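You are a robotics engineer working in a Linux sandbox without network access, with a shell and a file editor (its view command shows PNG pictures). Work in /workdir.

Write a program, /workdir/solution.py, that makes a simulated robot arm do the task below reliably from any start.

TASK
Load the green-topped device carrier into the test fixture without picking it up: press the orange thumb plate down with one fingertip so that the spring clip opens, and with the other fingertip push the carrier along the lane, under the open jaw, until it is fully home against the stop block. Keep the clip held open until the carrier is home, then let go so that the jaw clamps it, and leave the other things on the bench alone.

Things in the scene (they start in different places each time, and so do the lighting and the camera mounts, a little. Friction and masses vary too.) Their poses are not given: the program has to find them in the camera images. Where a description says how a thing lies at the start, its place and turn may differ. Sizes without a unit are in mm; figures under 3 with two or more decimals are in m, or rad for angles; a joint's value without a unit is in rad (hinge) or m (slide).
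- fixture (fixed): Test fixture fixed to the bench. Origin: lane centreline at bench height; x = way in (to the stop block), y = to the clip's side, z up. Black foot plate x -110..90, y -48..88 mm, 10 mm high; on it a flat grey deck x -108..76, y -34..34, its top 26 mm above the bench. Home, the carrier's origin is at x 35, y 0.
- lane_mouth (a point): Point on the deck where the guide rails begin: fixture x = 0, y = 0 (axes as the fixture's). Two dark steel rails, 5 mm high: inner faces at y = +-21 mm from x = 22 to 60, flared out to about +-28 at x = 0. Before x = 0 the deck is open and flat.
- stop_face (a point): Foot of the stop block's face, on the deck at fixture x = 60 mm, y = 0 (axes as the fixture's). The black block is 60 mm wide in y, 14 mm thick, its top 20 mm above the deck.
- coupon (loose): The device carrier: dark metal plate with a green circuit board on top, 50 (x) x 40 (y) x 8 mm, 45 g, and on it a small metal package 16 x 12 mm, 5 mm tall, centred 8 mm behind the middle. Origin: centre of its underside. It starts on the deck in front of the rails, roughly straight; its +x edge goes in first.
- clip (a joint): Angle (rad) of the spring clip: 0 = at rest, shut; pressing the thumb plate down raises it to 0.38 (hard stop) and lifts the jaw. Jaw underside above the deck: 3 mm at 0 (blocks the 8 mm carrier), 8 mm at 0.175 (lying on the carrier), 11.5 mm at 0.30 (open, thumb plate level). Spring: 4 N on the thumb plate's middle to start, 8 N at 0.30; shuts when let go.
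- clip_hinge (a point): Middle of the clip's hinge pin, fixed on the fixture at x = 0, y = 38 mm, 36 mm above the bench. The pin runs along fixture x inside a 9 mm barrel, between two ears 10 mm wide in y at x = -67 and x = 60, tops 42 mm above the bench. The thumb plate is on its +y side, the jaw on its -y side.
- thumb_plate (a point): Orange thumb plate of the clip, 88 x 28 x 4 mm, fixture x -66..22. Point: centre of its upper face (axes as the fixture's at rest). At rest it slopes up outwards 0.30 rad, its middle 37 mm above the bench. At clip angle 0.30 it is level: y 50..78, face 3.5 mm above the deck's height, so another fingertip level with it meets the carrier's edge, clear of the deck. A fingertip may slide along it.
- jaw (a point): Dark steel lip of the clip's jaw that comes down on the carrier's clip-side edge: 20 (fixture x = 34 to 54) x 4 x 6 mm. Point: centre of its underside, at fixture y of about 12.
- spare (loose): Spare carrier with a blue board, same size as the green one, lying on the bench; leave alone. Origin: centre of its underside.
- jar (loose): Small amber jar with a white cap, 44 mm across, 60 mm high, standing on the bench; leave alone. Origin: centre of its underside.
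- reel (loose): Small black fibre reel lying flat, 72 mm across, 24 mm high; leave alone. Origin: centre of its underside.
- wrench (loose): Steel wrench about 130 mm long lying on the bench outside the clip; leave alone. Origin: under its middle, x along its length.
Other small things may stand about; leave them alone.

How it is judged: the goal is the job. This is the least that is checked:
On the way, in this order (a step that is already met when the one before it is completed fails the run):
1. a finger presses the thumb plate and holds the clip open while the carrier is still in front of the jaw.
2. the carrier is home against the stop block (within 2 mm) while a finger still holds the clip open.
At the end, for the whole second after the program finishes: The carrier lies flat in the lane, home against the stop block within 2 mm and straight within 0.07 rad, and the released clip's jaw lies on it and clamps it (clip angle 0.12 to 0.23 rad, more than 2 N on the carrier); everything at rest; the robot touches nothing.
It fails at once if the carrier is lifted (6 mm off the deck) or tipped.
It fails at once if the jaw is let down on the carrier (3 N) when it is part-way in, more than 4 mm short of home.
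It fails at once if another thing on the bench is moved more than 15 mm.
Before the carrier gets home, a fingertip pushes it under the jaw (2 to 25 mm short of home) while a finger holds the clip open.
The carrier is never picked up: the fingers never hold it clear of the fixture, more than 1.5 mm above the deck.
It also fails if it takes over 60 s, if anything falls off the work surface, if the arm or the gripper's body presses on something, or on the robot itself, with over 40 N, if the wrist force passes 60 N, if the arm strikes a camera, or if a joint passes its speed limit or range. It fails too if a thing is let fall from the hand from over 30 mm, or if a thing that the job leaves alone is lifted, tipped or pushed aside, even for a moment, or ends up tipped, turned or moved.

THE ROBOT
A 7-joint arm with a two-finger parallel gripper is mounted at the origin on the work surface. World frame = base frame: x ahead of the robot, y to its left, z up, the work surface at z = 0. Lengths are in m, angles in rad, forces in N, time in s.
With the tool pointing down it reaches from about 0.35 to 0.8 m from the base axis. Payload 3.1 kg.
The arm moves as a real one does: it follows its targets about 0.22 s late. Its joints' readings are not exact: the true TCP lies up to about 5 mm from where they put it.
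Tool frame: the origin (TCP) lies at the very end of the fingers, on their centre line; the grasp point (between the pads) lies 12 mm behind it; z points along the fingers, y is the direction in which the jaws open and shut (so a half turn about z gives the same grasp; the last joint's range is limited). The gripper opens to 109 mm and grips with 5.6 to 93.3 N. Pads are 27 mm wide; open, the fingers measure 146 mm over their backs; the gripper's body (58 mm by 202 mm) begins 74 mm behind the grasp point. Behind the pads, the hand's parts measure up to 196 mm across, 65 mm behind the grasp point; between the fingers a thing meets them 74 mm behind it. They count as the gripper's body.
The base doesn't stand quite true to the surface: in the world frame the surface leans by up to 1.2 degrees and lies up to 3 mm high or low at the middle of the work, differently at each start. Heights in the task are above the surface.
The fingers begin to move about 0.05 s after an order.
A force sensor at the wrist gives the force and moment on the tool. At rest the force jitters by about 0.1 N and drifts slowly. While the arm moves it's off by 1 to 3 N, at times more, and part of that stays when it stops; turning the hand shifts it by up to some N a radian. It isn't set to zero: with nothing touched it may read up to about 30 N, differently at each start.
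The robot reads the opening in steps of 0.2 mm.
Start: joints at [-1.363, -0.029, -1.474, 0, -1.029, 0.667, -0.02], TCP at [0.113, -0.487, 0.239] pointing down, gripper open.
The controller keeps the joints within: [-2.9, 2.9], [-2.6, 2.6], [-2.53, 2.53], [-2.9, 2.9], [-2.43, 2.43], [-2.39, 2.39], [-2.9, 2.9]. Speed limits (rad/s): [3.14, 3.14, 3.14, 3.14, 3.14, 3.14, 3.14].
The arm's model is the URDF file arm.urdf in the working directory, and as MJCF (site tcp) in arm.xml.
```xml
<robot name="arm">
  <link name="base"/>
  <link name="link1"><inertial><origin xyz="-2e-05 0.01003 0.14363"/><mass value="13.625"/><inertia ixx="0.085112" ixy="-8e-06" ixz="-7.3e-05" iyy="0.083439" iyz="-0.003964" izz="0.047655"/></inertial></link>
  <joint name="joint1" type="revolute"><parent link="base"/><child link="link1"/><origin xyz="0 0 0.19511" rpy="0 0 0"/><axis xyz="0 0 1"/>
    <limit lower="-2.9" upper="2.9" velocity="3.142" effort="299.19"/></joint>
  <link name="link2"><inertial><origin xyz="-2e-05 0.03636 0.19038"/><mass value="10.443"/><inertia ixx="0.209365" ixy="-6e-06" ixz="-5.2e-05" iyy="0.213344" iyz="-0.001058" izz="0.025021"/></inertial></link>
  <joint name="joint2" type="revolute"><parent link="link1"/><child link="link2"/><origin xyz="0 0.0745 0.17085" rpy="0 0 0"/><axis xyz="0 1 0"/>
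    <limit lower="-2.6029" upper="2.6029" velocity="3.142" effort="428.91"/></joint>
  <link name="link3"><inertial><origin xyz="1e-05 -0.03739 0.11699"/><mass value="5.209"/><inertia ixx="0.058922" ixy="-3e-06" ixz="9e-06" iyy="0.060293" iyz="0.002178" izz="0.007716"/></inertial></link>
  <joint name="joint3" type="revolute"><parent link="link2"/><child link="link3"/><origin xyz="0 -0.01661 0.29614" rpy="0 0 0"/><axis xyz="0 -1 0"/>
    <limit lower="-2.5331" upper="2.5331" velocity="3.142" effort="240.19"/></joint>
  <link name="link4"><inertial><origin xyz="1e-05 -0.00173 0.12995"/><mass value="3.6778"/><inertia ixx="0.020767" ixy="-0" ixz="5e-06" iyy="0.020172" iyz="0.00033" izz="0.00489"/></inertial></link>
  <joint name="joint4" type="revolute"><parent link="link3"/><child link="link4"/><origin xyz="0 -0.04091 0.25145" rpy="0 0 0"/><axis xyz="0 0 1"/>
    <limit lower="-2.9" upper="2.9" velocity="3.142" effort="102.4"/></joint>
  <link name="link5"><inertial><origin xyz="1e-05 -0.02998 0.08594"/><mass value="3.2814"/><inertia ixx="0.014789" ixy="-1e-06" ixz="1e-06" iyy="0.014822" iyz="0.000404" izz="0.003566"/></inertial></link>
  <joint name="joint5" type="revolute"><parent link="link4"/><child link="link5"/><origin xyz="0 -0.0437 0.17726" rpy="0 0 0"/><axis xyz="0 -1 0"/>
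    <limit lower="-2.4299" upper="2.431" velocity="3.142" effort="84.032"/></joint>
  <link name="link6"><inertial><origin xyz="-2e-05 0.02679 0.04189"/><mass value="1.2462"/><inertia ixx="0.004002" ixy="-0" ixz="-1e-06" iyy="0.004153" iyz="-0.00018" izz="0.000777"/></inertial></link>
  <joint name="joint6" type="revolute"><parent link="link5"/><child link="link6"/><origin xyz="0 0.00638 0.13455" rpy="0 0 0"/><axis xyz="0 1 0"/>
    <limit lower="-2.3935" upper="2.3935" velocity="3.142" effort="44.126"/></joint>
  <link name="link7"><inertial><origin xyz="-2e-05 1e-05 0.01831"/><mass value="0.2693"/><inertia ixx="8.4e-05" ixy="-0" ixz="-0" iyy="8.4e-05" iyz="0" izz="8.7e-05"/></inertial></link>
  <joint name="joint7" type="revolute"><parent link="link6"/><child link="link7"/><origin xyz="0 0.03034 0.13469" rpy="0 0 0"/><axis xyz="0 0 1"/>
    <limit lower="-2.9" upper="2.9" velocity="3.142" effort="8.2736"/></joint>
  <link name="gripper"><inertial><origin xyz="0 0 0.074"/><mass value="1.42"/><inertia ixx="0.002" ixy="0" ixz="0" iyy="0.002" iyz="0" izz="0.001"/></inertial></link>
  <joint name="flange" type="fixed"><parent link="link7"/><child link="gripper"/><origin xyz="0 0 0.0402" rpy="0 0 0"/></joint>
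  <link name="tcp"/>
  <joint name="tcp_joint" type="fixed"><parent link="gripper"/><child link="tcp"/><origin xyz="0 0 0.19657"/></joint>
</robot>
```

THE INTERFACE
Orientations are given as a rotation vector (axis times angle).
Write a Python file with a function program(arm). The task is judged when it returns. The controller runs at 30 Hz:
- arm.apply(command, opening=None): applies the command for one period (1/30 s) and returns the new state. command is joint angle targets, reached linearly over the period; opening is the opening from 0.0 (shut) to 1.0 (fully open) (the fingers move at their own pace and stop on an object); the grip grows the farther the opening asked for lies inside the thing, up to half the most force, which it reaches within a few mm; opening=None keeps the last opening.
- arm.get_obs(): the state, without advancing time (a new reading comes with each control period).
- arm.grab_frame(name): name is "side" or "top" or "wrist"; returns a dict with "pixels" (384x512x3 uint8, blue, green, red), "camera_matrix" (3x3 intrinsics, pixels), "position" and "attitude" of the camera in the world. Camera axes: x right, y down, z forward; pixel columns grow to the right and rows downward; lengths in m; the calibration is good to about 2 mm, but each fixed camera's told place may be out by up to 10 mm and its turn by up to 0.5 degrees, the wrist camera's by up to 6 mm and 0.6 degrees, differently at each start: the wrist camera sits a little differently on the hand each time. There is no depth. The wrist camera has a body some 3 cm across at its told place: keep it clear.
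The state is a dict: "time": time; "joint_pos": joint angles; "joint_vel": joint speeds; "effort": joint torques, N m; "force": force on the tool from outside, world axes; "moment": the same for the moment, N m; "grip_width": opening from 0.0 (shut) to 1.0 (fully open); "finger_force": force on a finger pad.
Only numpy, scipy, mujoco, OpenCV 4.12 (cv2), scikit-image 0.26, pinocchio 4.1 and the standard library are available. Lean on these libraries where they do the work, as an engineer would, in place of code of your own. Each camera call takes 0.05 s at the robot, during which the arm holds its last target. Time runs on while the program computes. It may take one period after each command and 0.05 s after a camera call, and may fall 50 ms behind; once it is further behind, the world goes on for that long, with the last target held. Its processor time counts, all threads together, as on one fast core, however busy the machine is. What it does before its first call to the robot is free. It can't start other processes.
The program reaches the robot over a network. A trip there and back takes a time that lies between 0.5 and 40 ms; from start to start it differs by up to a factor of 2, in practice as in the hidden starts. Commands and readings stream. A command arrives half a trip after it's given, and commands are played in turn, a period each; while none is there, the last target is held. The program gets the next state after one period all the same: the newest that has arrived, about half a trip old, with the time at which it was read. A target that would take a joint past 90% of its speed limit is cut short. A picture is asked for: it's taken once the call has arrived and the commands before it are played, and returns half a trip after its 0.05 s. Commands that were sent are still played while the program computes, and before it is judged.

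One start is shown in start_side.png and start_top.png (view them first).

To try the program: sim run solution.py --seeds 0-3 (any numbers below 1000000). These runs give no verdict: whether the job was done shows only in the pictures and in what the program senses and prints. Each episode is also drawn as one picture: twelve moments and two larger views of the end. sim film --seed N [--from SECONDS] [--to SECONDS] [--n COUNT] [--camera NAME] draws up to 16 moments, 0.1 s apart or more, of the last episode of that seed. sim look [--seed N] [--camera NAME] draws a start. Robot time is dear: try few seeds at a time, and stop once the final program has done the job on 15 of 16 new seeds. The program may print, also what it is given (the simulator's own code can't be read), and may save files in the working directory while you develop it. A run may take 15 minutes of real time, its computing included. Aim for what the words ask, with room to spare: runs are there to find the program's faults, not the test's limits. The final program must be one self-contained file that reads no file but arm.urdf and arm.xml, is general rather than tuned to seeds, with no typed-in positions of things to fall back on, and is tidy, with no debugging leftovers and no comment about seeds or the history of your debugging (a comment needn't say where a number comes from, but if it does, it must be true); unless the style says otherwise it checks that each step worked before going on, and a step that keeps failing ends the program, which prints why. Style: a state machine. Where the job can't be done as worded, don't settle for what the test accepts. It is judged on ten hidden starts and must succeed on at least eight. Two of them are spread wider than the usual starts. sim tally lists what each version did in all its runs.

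View /workdir/start_side.png

View /workdir/start_top.png

```bash
cd /workdir; ls -la; cat arm.xml; sim --help; nproc
```

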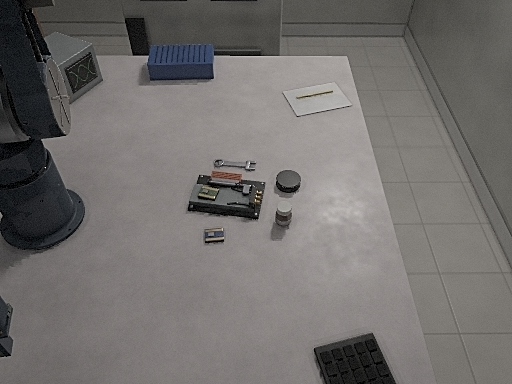

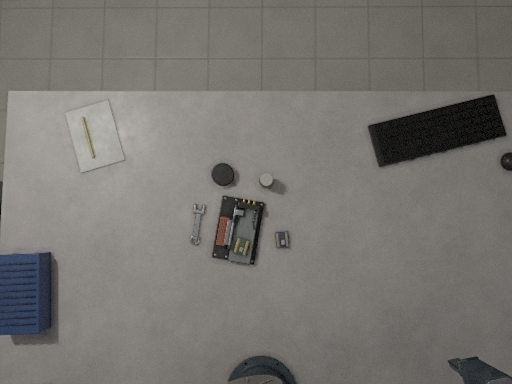

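```text
total 524
drwxr-xr-x  3 agent agent   4096 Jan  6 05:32 .
drwxr-xr-x 23 root  root    4096 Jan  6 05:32 ..
-rw-r--r--  1 agent agent   3497 Jan  1  1970 arm.urdf
-rw-r--r--  1 agent agent   2431 Jan  1  1970 arm.xml
drwxr-xr-x  2 agent agent   4096 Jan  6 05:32 pics
-rw-r--r--  1 agent agent 270893 Jan  1  1970 start_side.png
-rw-r--r--  1 agent agent 237936 Jan  1  1970 start_top.png
<mujoco model="arm">
  <compiler angle="radian" eulerseq="XYZ"/>
  <worldbody>
    <body name="link1" pos="0 0 0.19511" euler="0 0 0">
      <joint name="joint1" axis="0 0 1" range="-2.9 2.9" armature="8.43"/>
      <inertial pos="-2e-05 0.01003 0.14363" mass="13.625" fullinertia="0.085112 0.083439 0.047655 -8e-06 -7.3e-05 -0.003964"/>
      <body name="link2" pos="0 0.0745 0.17085" euler="0 0 0">
        <joint name="joint2" axis="0 1 0" range="-2.6029 2.6029" armature="14.2"/>
        <inertial pos="-2e-05 0.03636 0.19038" mass="10.443" fullinertia="0.209365 0.213344 0.025021 -6e-06 -5.2e-05 -0.001058"/>
        <body name="link3" pos="0 -0.01661 0.29614" euler="0 0 0">
          <joint name="joint3" axis="0 -1 0" range="-2.5331 2.5331" armature="4.96"/>
          <inertial pos="1e-05 -0.03739 0.11699" mass="5.209" fullinertia="0.058922 0.060293 0.007716 -3e-06 9e-06 0.002178"/>
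          <body name="link4" pos="0 -0.04091 0.25145" euler="0 0 0">
            <joint name="joint4" axis="0 0 1" range="-2.9 2.9" armature="1.03"/>
            <inertial pos="1e-05 -0.00173 0.12995" mass="3.6778" fullinertia="0.020767 0.020172 0.00489 -0 5e-06 0.00033"/>
            <body name="link5" pos="0 -0.0437 0.17726" euler="0 0 0">
              <joint name="joint5" axis="0 -1 0" range="-2.4299 2.431" armature="0.686"/>
              <inertial pos="1e-05 -0.02998 0.08594" mass="3.2814" fullinertia="0.014789 0.014822 0.003566 -1e-06 1e-06 0.000404"/>
              <body name="link6" pos="0 0.00638 0.13455" euler="0 0 0">
                <joint name="joint6" axis="0 1 0" range="-2.3935 2.3935" armature="0.344"/>
                <inertial pos="-2e-05 0.02679 0.04189" mass="1.2462" fullinertia="0.004002 0.004153 0.000777 -0 -1e-06 -0.00018"/>
                <body name="link7" pos="0 0.03034 0.13469" euler="0 0 0">
                  <joint name="joint7" axis="0 0 1" range="-2.9 2.9" armature="0.0209"/>
                  <inertial pos="-2e-05 1e-05 0.01831" mass="0.2693" fullinertia="8.4e-05 8.4e-05 8.7e-05 -0 -0 0"/>
                  <body name="gripper" pos="0 0 0.0402" euler="0 0 0">
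                    <inertial pos="0 0 0.074" mass="1.42" diaginertia="0.002 0.002 0.001"/>
                    <site name="tcp" pos="0 0 0.19657"/>
                  </body>
                </body>
              </body>
            </body>
          </body>
        </body>
      </body>
    </body>
  </worldbody>
</mujoco>usage: sim [-h] {run,look,film,tally} ...

positional arguments:
  {run,look,film,tally}

options:
  -h, --help            show this help message and exit
4
```

```bash
cd /workdir; sim run --help; sim look --help; sim film --help; sim look --seed 1 --camera wrist; sim look --seed 1 --camera top; ls pics; python -c "
import cv2
a=cv2.imread('start_top.png')[160:290,170:310];b=cv2.imread('start_side.png')[140:270,175:315]
import numpy as np
cv2.imwrite('pics/z.png',cv2.resize(np.hstack([a,b]),None,fx=5,fy=5,interpolation=cv2.INTER_CUBIC))"
```

View /workdir/pics/z.png

```text
usage: sim run [-h] [--seeds SEEDS] [--film] program

positional arguments:
  program

options:
  -h, --help     show this help message and exit
  --seeds SEEDS
  --film
usage: sim look [-h] [--seed SEED] [--camera CAMERA]

options:
  -h, --help       show this help message and exit
  --seed SEED
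  --camera CAMERA
usage: sim film [-h] [--seed SEED] [--from START] [--to STOP] [--n N]
                [--camera CAMERA]

options:
  -h, --help       show this help message and exit
  --seed SEED
  --from START
  --to STOP
  --n N
  --camera CAMERA
picture: /workdir/pics/look_1.png
picture: /workdir/pics/look_2.png
look_1.png
look_2.png
```

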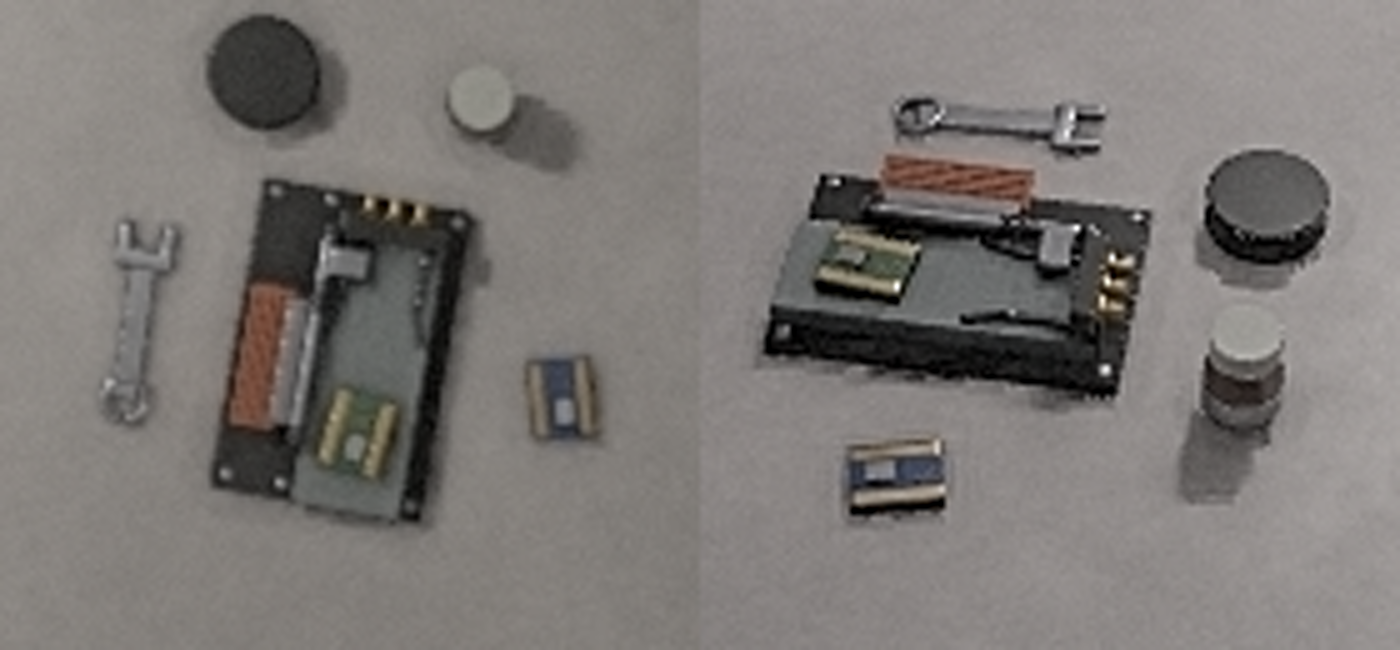

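View /workdir/pics/look_1.png

```bash
cd /workdir; for s in 2 3 4 5 6 7 8 9; do sim look --seed $s --camera top; done; python -c "
import cv2,numpy as np
im=[cv2.imread(f'pics/look_{i}.png') for i in range(2,11)]
print(im[0].shape)
cv2.imwrite('pics/z.png',np.vstack([np.hstack(im[i:i+3]) for i in (0,3,6)]))"
```

View /workdir/pics/z.png

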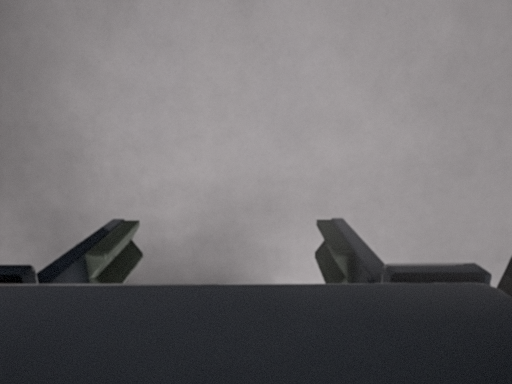

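```text
picture: /workdir/pics/look_3.png
picture: /workdir/pics/look_4.png
picture: /workdir/pics/look_5.png
picture: /workdir/pics/look_6.png
picture: /workdir/pics/look_7.png
picture: /workdir/pics/look_8.png
picture: /workdir/pics/look_9.png
picture: /workdir/pics/look_10.png
(384, 512, 3)
```

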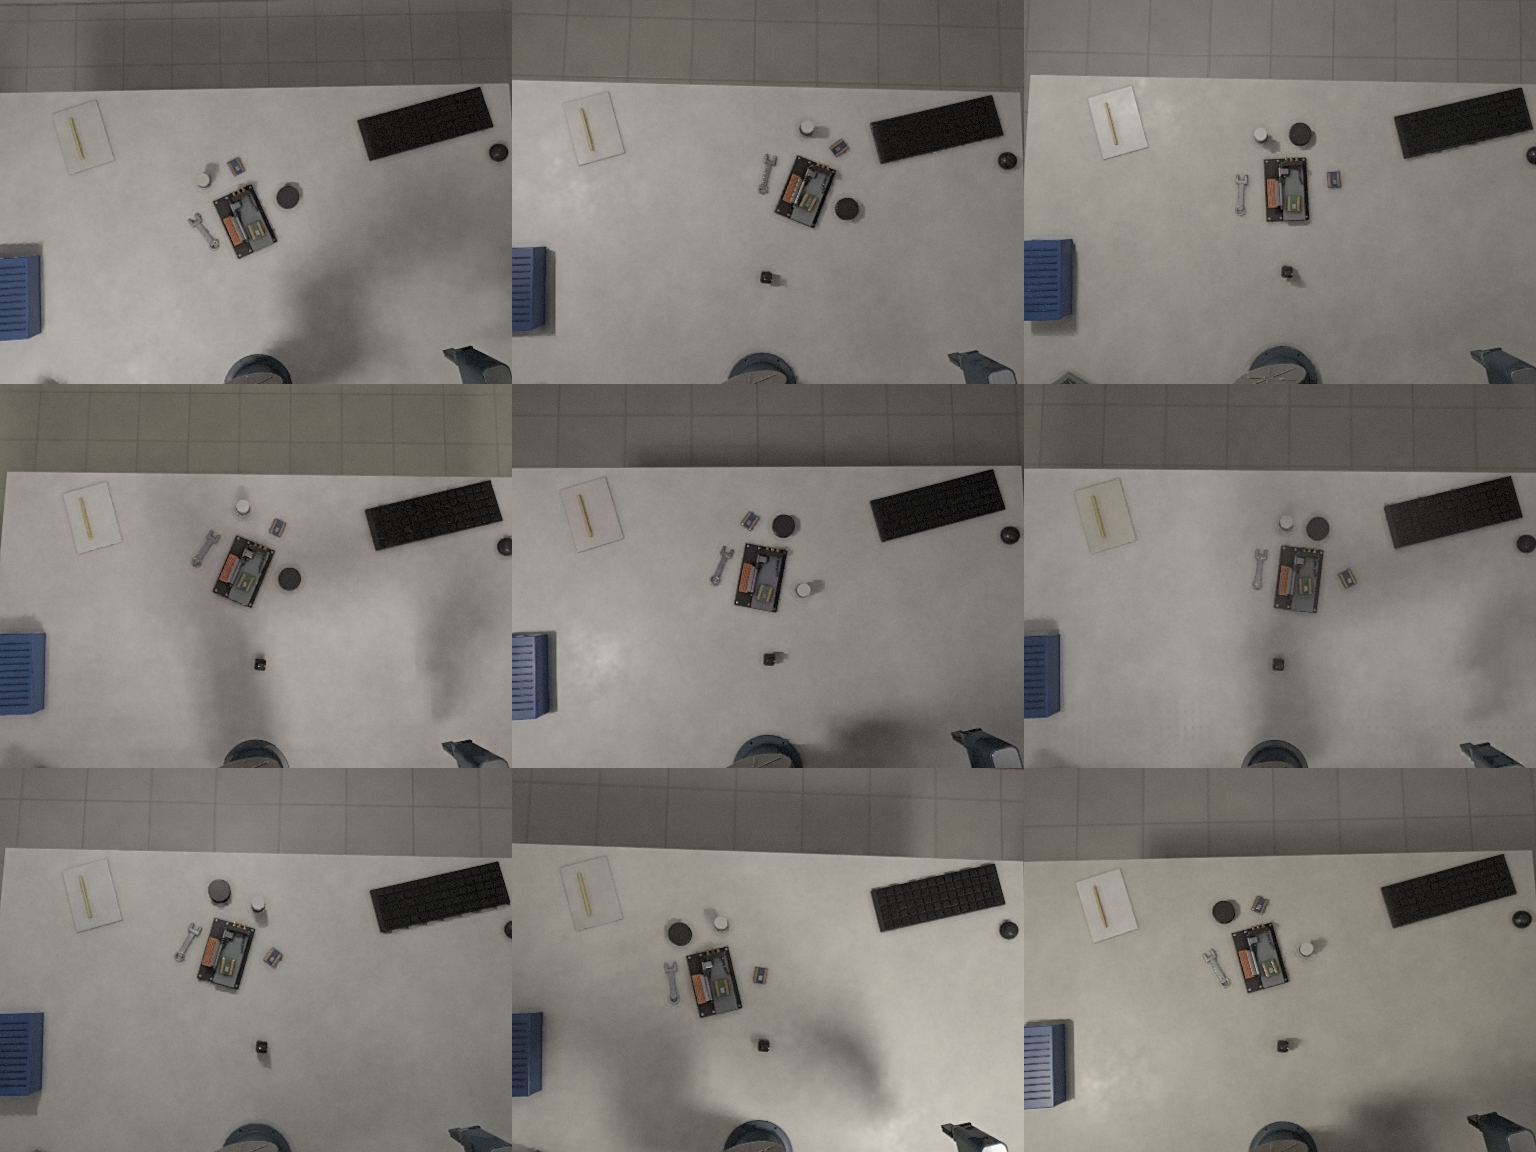

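```bash
cd /workdir; mkdir -p dev data; cat > dev/explore.py <<'E'
import numpy as np, cv2, mujoco, pickle, time
from scipy.spatial.transform import Rotation as Rot
M=mujoco.MjModel.from_xml_path('arm.xml'); D=mujoco.MjData(M)
def fk(q):
    D.qpos[:]=q; mujoco.mj_kinematics(M,D); mujoco.mj_comPos(M,D)
    return D.site_xpos[0].copy(), D.site_xmat[0].reshape(3,3).copy()
def ik(p,R,q):
    q=q.copy(); J=np.zeros((6,7))
    for _ in range(30):
        p0,R0=fk(q); e=np.r_[p-p0,Rot.from_matrix(R@R0.T).as_rotvec()]
        if np.abs(e).max()<1e-6: break
        mujoco.mj_jacSite(M,D,J[:3],J[3:],0)
        q+=J.T@np.linalg.solve(J@J.T+1e-5*np.eye(6),e)
    return q
def program(arm):
    log=[]; o=arm.get_obs(); q=np.array(o['joint_pos']); print(o)
    def snap(n,tag):
        f=arm.grab_frame(n); f['obs']=arm.get_obs(); f['tag']=tag; f['name']=n; log.append(f); return f
    top=snap('top','s'); snap('side','s'); w=snap('wrist','s')
    p,R=fk(q); Rc=Rot.from_rotvec(w['attitude']).as_matrix()
    print(R.round(3), R.T@(w['position']-p), (R.T@Rc).round(3), w['camera_matrix'], top['camera_matrix'], top['position'])
    hsv=cv2.cvtColor(top['pixels'],cv2.COLOR_BGR2HSV)
    m=(((hsv[...,0]<14)|(hsv[...,0]>175))&(hsv[...,1]>90)&(hsv[...,2]>60)).astype(np.uint8)
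    n,l,st,c=cv2.connectedComponentsWithStats(m); k=1+np.argmax(st[1:,4]); v,u=np.nonzero(l==k)
    d=np.c_[u,v,np.ones(len(u))]@np.linalg.inv(top['camera_matrix']).T@Rot.from_rotvec(top['attitude']).as_matrix().T
    P=top['position']+d*((0.037-top['position'][2])/d[:,2:]); c=P.mean(0); ax=np.linalg.svd(P-c,full_matrices=False)[2][0]; ax*=np.sign(ax[0])
    yaw=np.arctan2(ax[1],ax[0]); Rf=Rot.from_euler('z',yaw).as_matrix(); O=c-Rf@[-.022,.063,.037]; print(O,yaw)
    tr=[]
    def go(pf,Rt,T,op):
        nonlocal q
        p0,R0=fk(q); p1=O+Rf@pf; rv=Rot.from_matrix(Rt@R0.T).as_rotvec(); n=int(T*30)
        for i in range(1,n+1):
            s=i/n; s=s*s*s*(10-15*s+6*s*s)
            q=ik(p0+(p1-p0)*s,Rot.from_rotvec(rv*s).as_matrix()@R0,q); tr.append((q.copy(),arm.apply(q,op)))
        for i in range(18): tr.append((q.copy(),arm.apply(q,op)))
    Rs=R
    Rt=Rot.from_euler('z',yaw-np.arctan2(-0.487,0.113)*0-q[0]+q[6]).as_matrix()@Rs
    q1=q.copy(); q1[0]=np.arctan2(O[1],O[0]); q0=q.copy()
    for i in range(1,61):
        s=i/60; s=s*s*(3-2*s); q=q0+(q1-q0)*s; tr.append((q.copy(),arm.apply(q)))
    print(Rt.round(2))
    go([-.03,.03,.2],Rt,1.5,1.0); snap('wrist','200')
    go([-.03,.03,.13],Rt,1,1.0); snap('wrist','130')
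    go([-.03,.03,.08],Rt,1,1.0); snap('wrist','80')
    go([-.08,.03,.08],Rt,1,.52); snap('wrist','80b');snap('side','x')
    go([-.08,.03,.06],Rt,1,.52); snap('wrist','60')
    go([-.03,.03,.13],Rot.from_euler('z',1.4).as_matrix()@Rt,2,0.); snap('wrist','130r');snap('side','x')
    go([-.03,.03,.13],Rot.from_euler('z',-1.4).as_matrix()@Rt,3,1.); snap('wrist','130l');snap('side','x')
    pickle.dump((log,tr,O,yaw),open('data/ex_%d.pkl'%(time.time()%1e5),'wb'))
E
sim run dev/explore.py --seeds 1; ls data
```

```text
seed 1: ran (19.12 s)
  peaks (forces smoothed over 0.04 s; joint_speed as a share of its limit): {'wrist_N': 1.6, 'joint_speed': 0.54}
  printed:
    {'time': 0.0, 'joint_pos': array([-1.36314562e+00, -2.17856683e-02, -1.47457391e+00,  1.26675834e-03,
           -1.03194365e+00,  6.67357821e-01, -2.00012058e-02]), 'joint_vel': array([-7.16777822e-04, -8.02076902e-06,  1.39754331e-03,  7.16894815e-04,
            8.32114695e-04,  6.08841957e-04,  5.05414017e-04]), 'effort': array([ 7.73475749e-01, -4.90666173e+01,  5.31111750e+01, -2.39798811e+00,
            3.93604636e+00, -1.58044099e-01,  1.14644320e-02]), 'force': array([  2.85709726, -17.25071027,  -7.94989263]), 'moment': array([-0.21528577, -0.01515068, -0.06569698]), 'finger_force': 0.0, 'grip_width': 1.0003108429328944}
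    [[-0.226  0.974 -0.001]
     [ 0.974  0.226  0.011]
     [ 0.01   0.001 -1.   ]] [-0.07526551 -0.0135825  -0.17580379] [[ 0.     0.966  0.258]
     [-1.     0.     0.   ]
     [-0.    -0.258  0.966]] [[301.60240222   0.         255.1626004 ]
     [  0.         301.60240222 189.01341439]
     [  0.           0.           1.        ]] [[381.40321978   0.         251.77530382]
     [  0.         381.40321978 197.30007673]
     [  0.           0.           1.        ]] [0.4906832  0.01776142 1.21276924]
    [ 5.22637928e-01  3.42086556e-02 -1.04083409e-16] 0.39916271727230307
    [[-0.92 -0.39 -0.01]
     [-0.39  0.92 -0.  ]
     [ 0.01  0.   -1.  ]]
seed 1 drawn, picture: /workdir/pics/film_1_1.png
1 run
ex_13652.pkl
```

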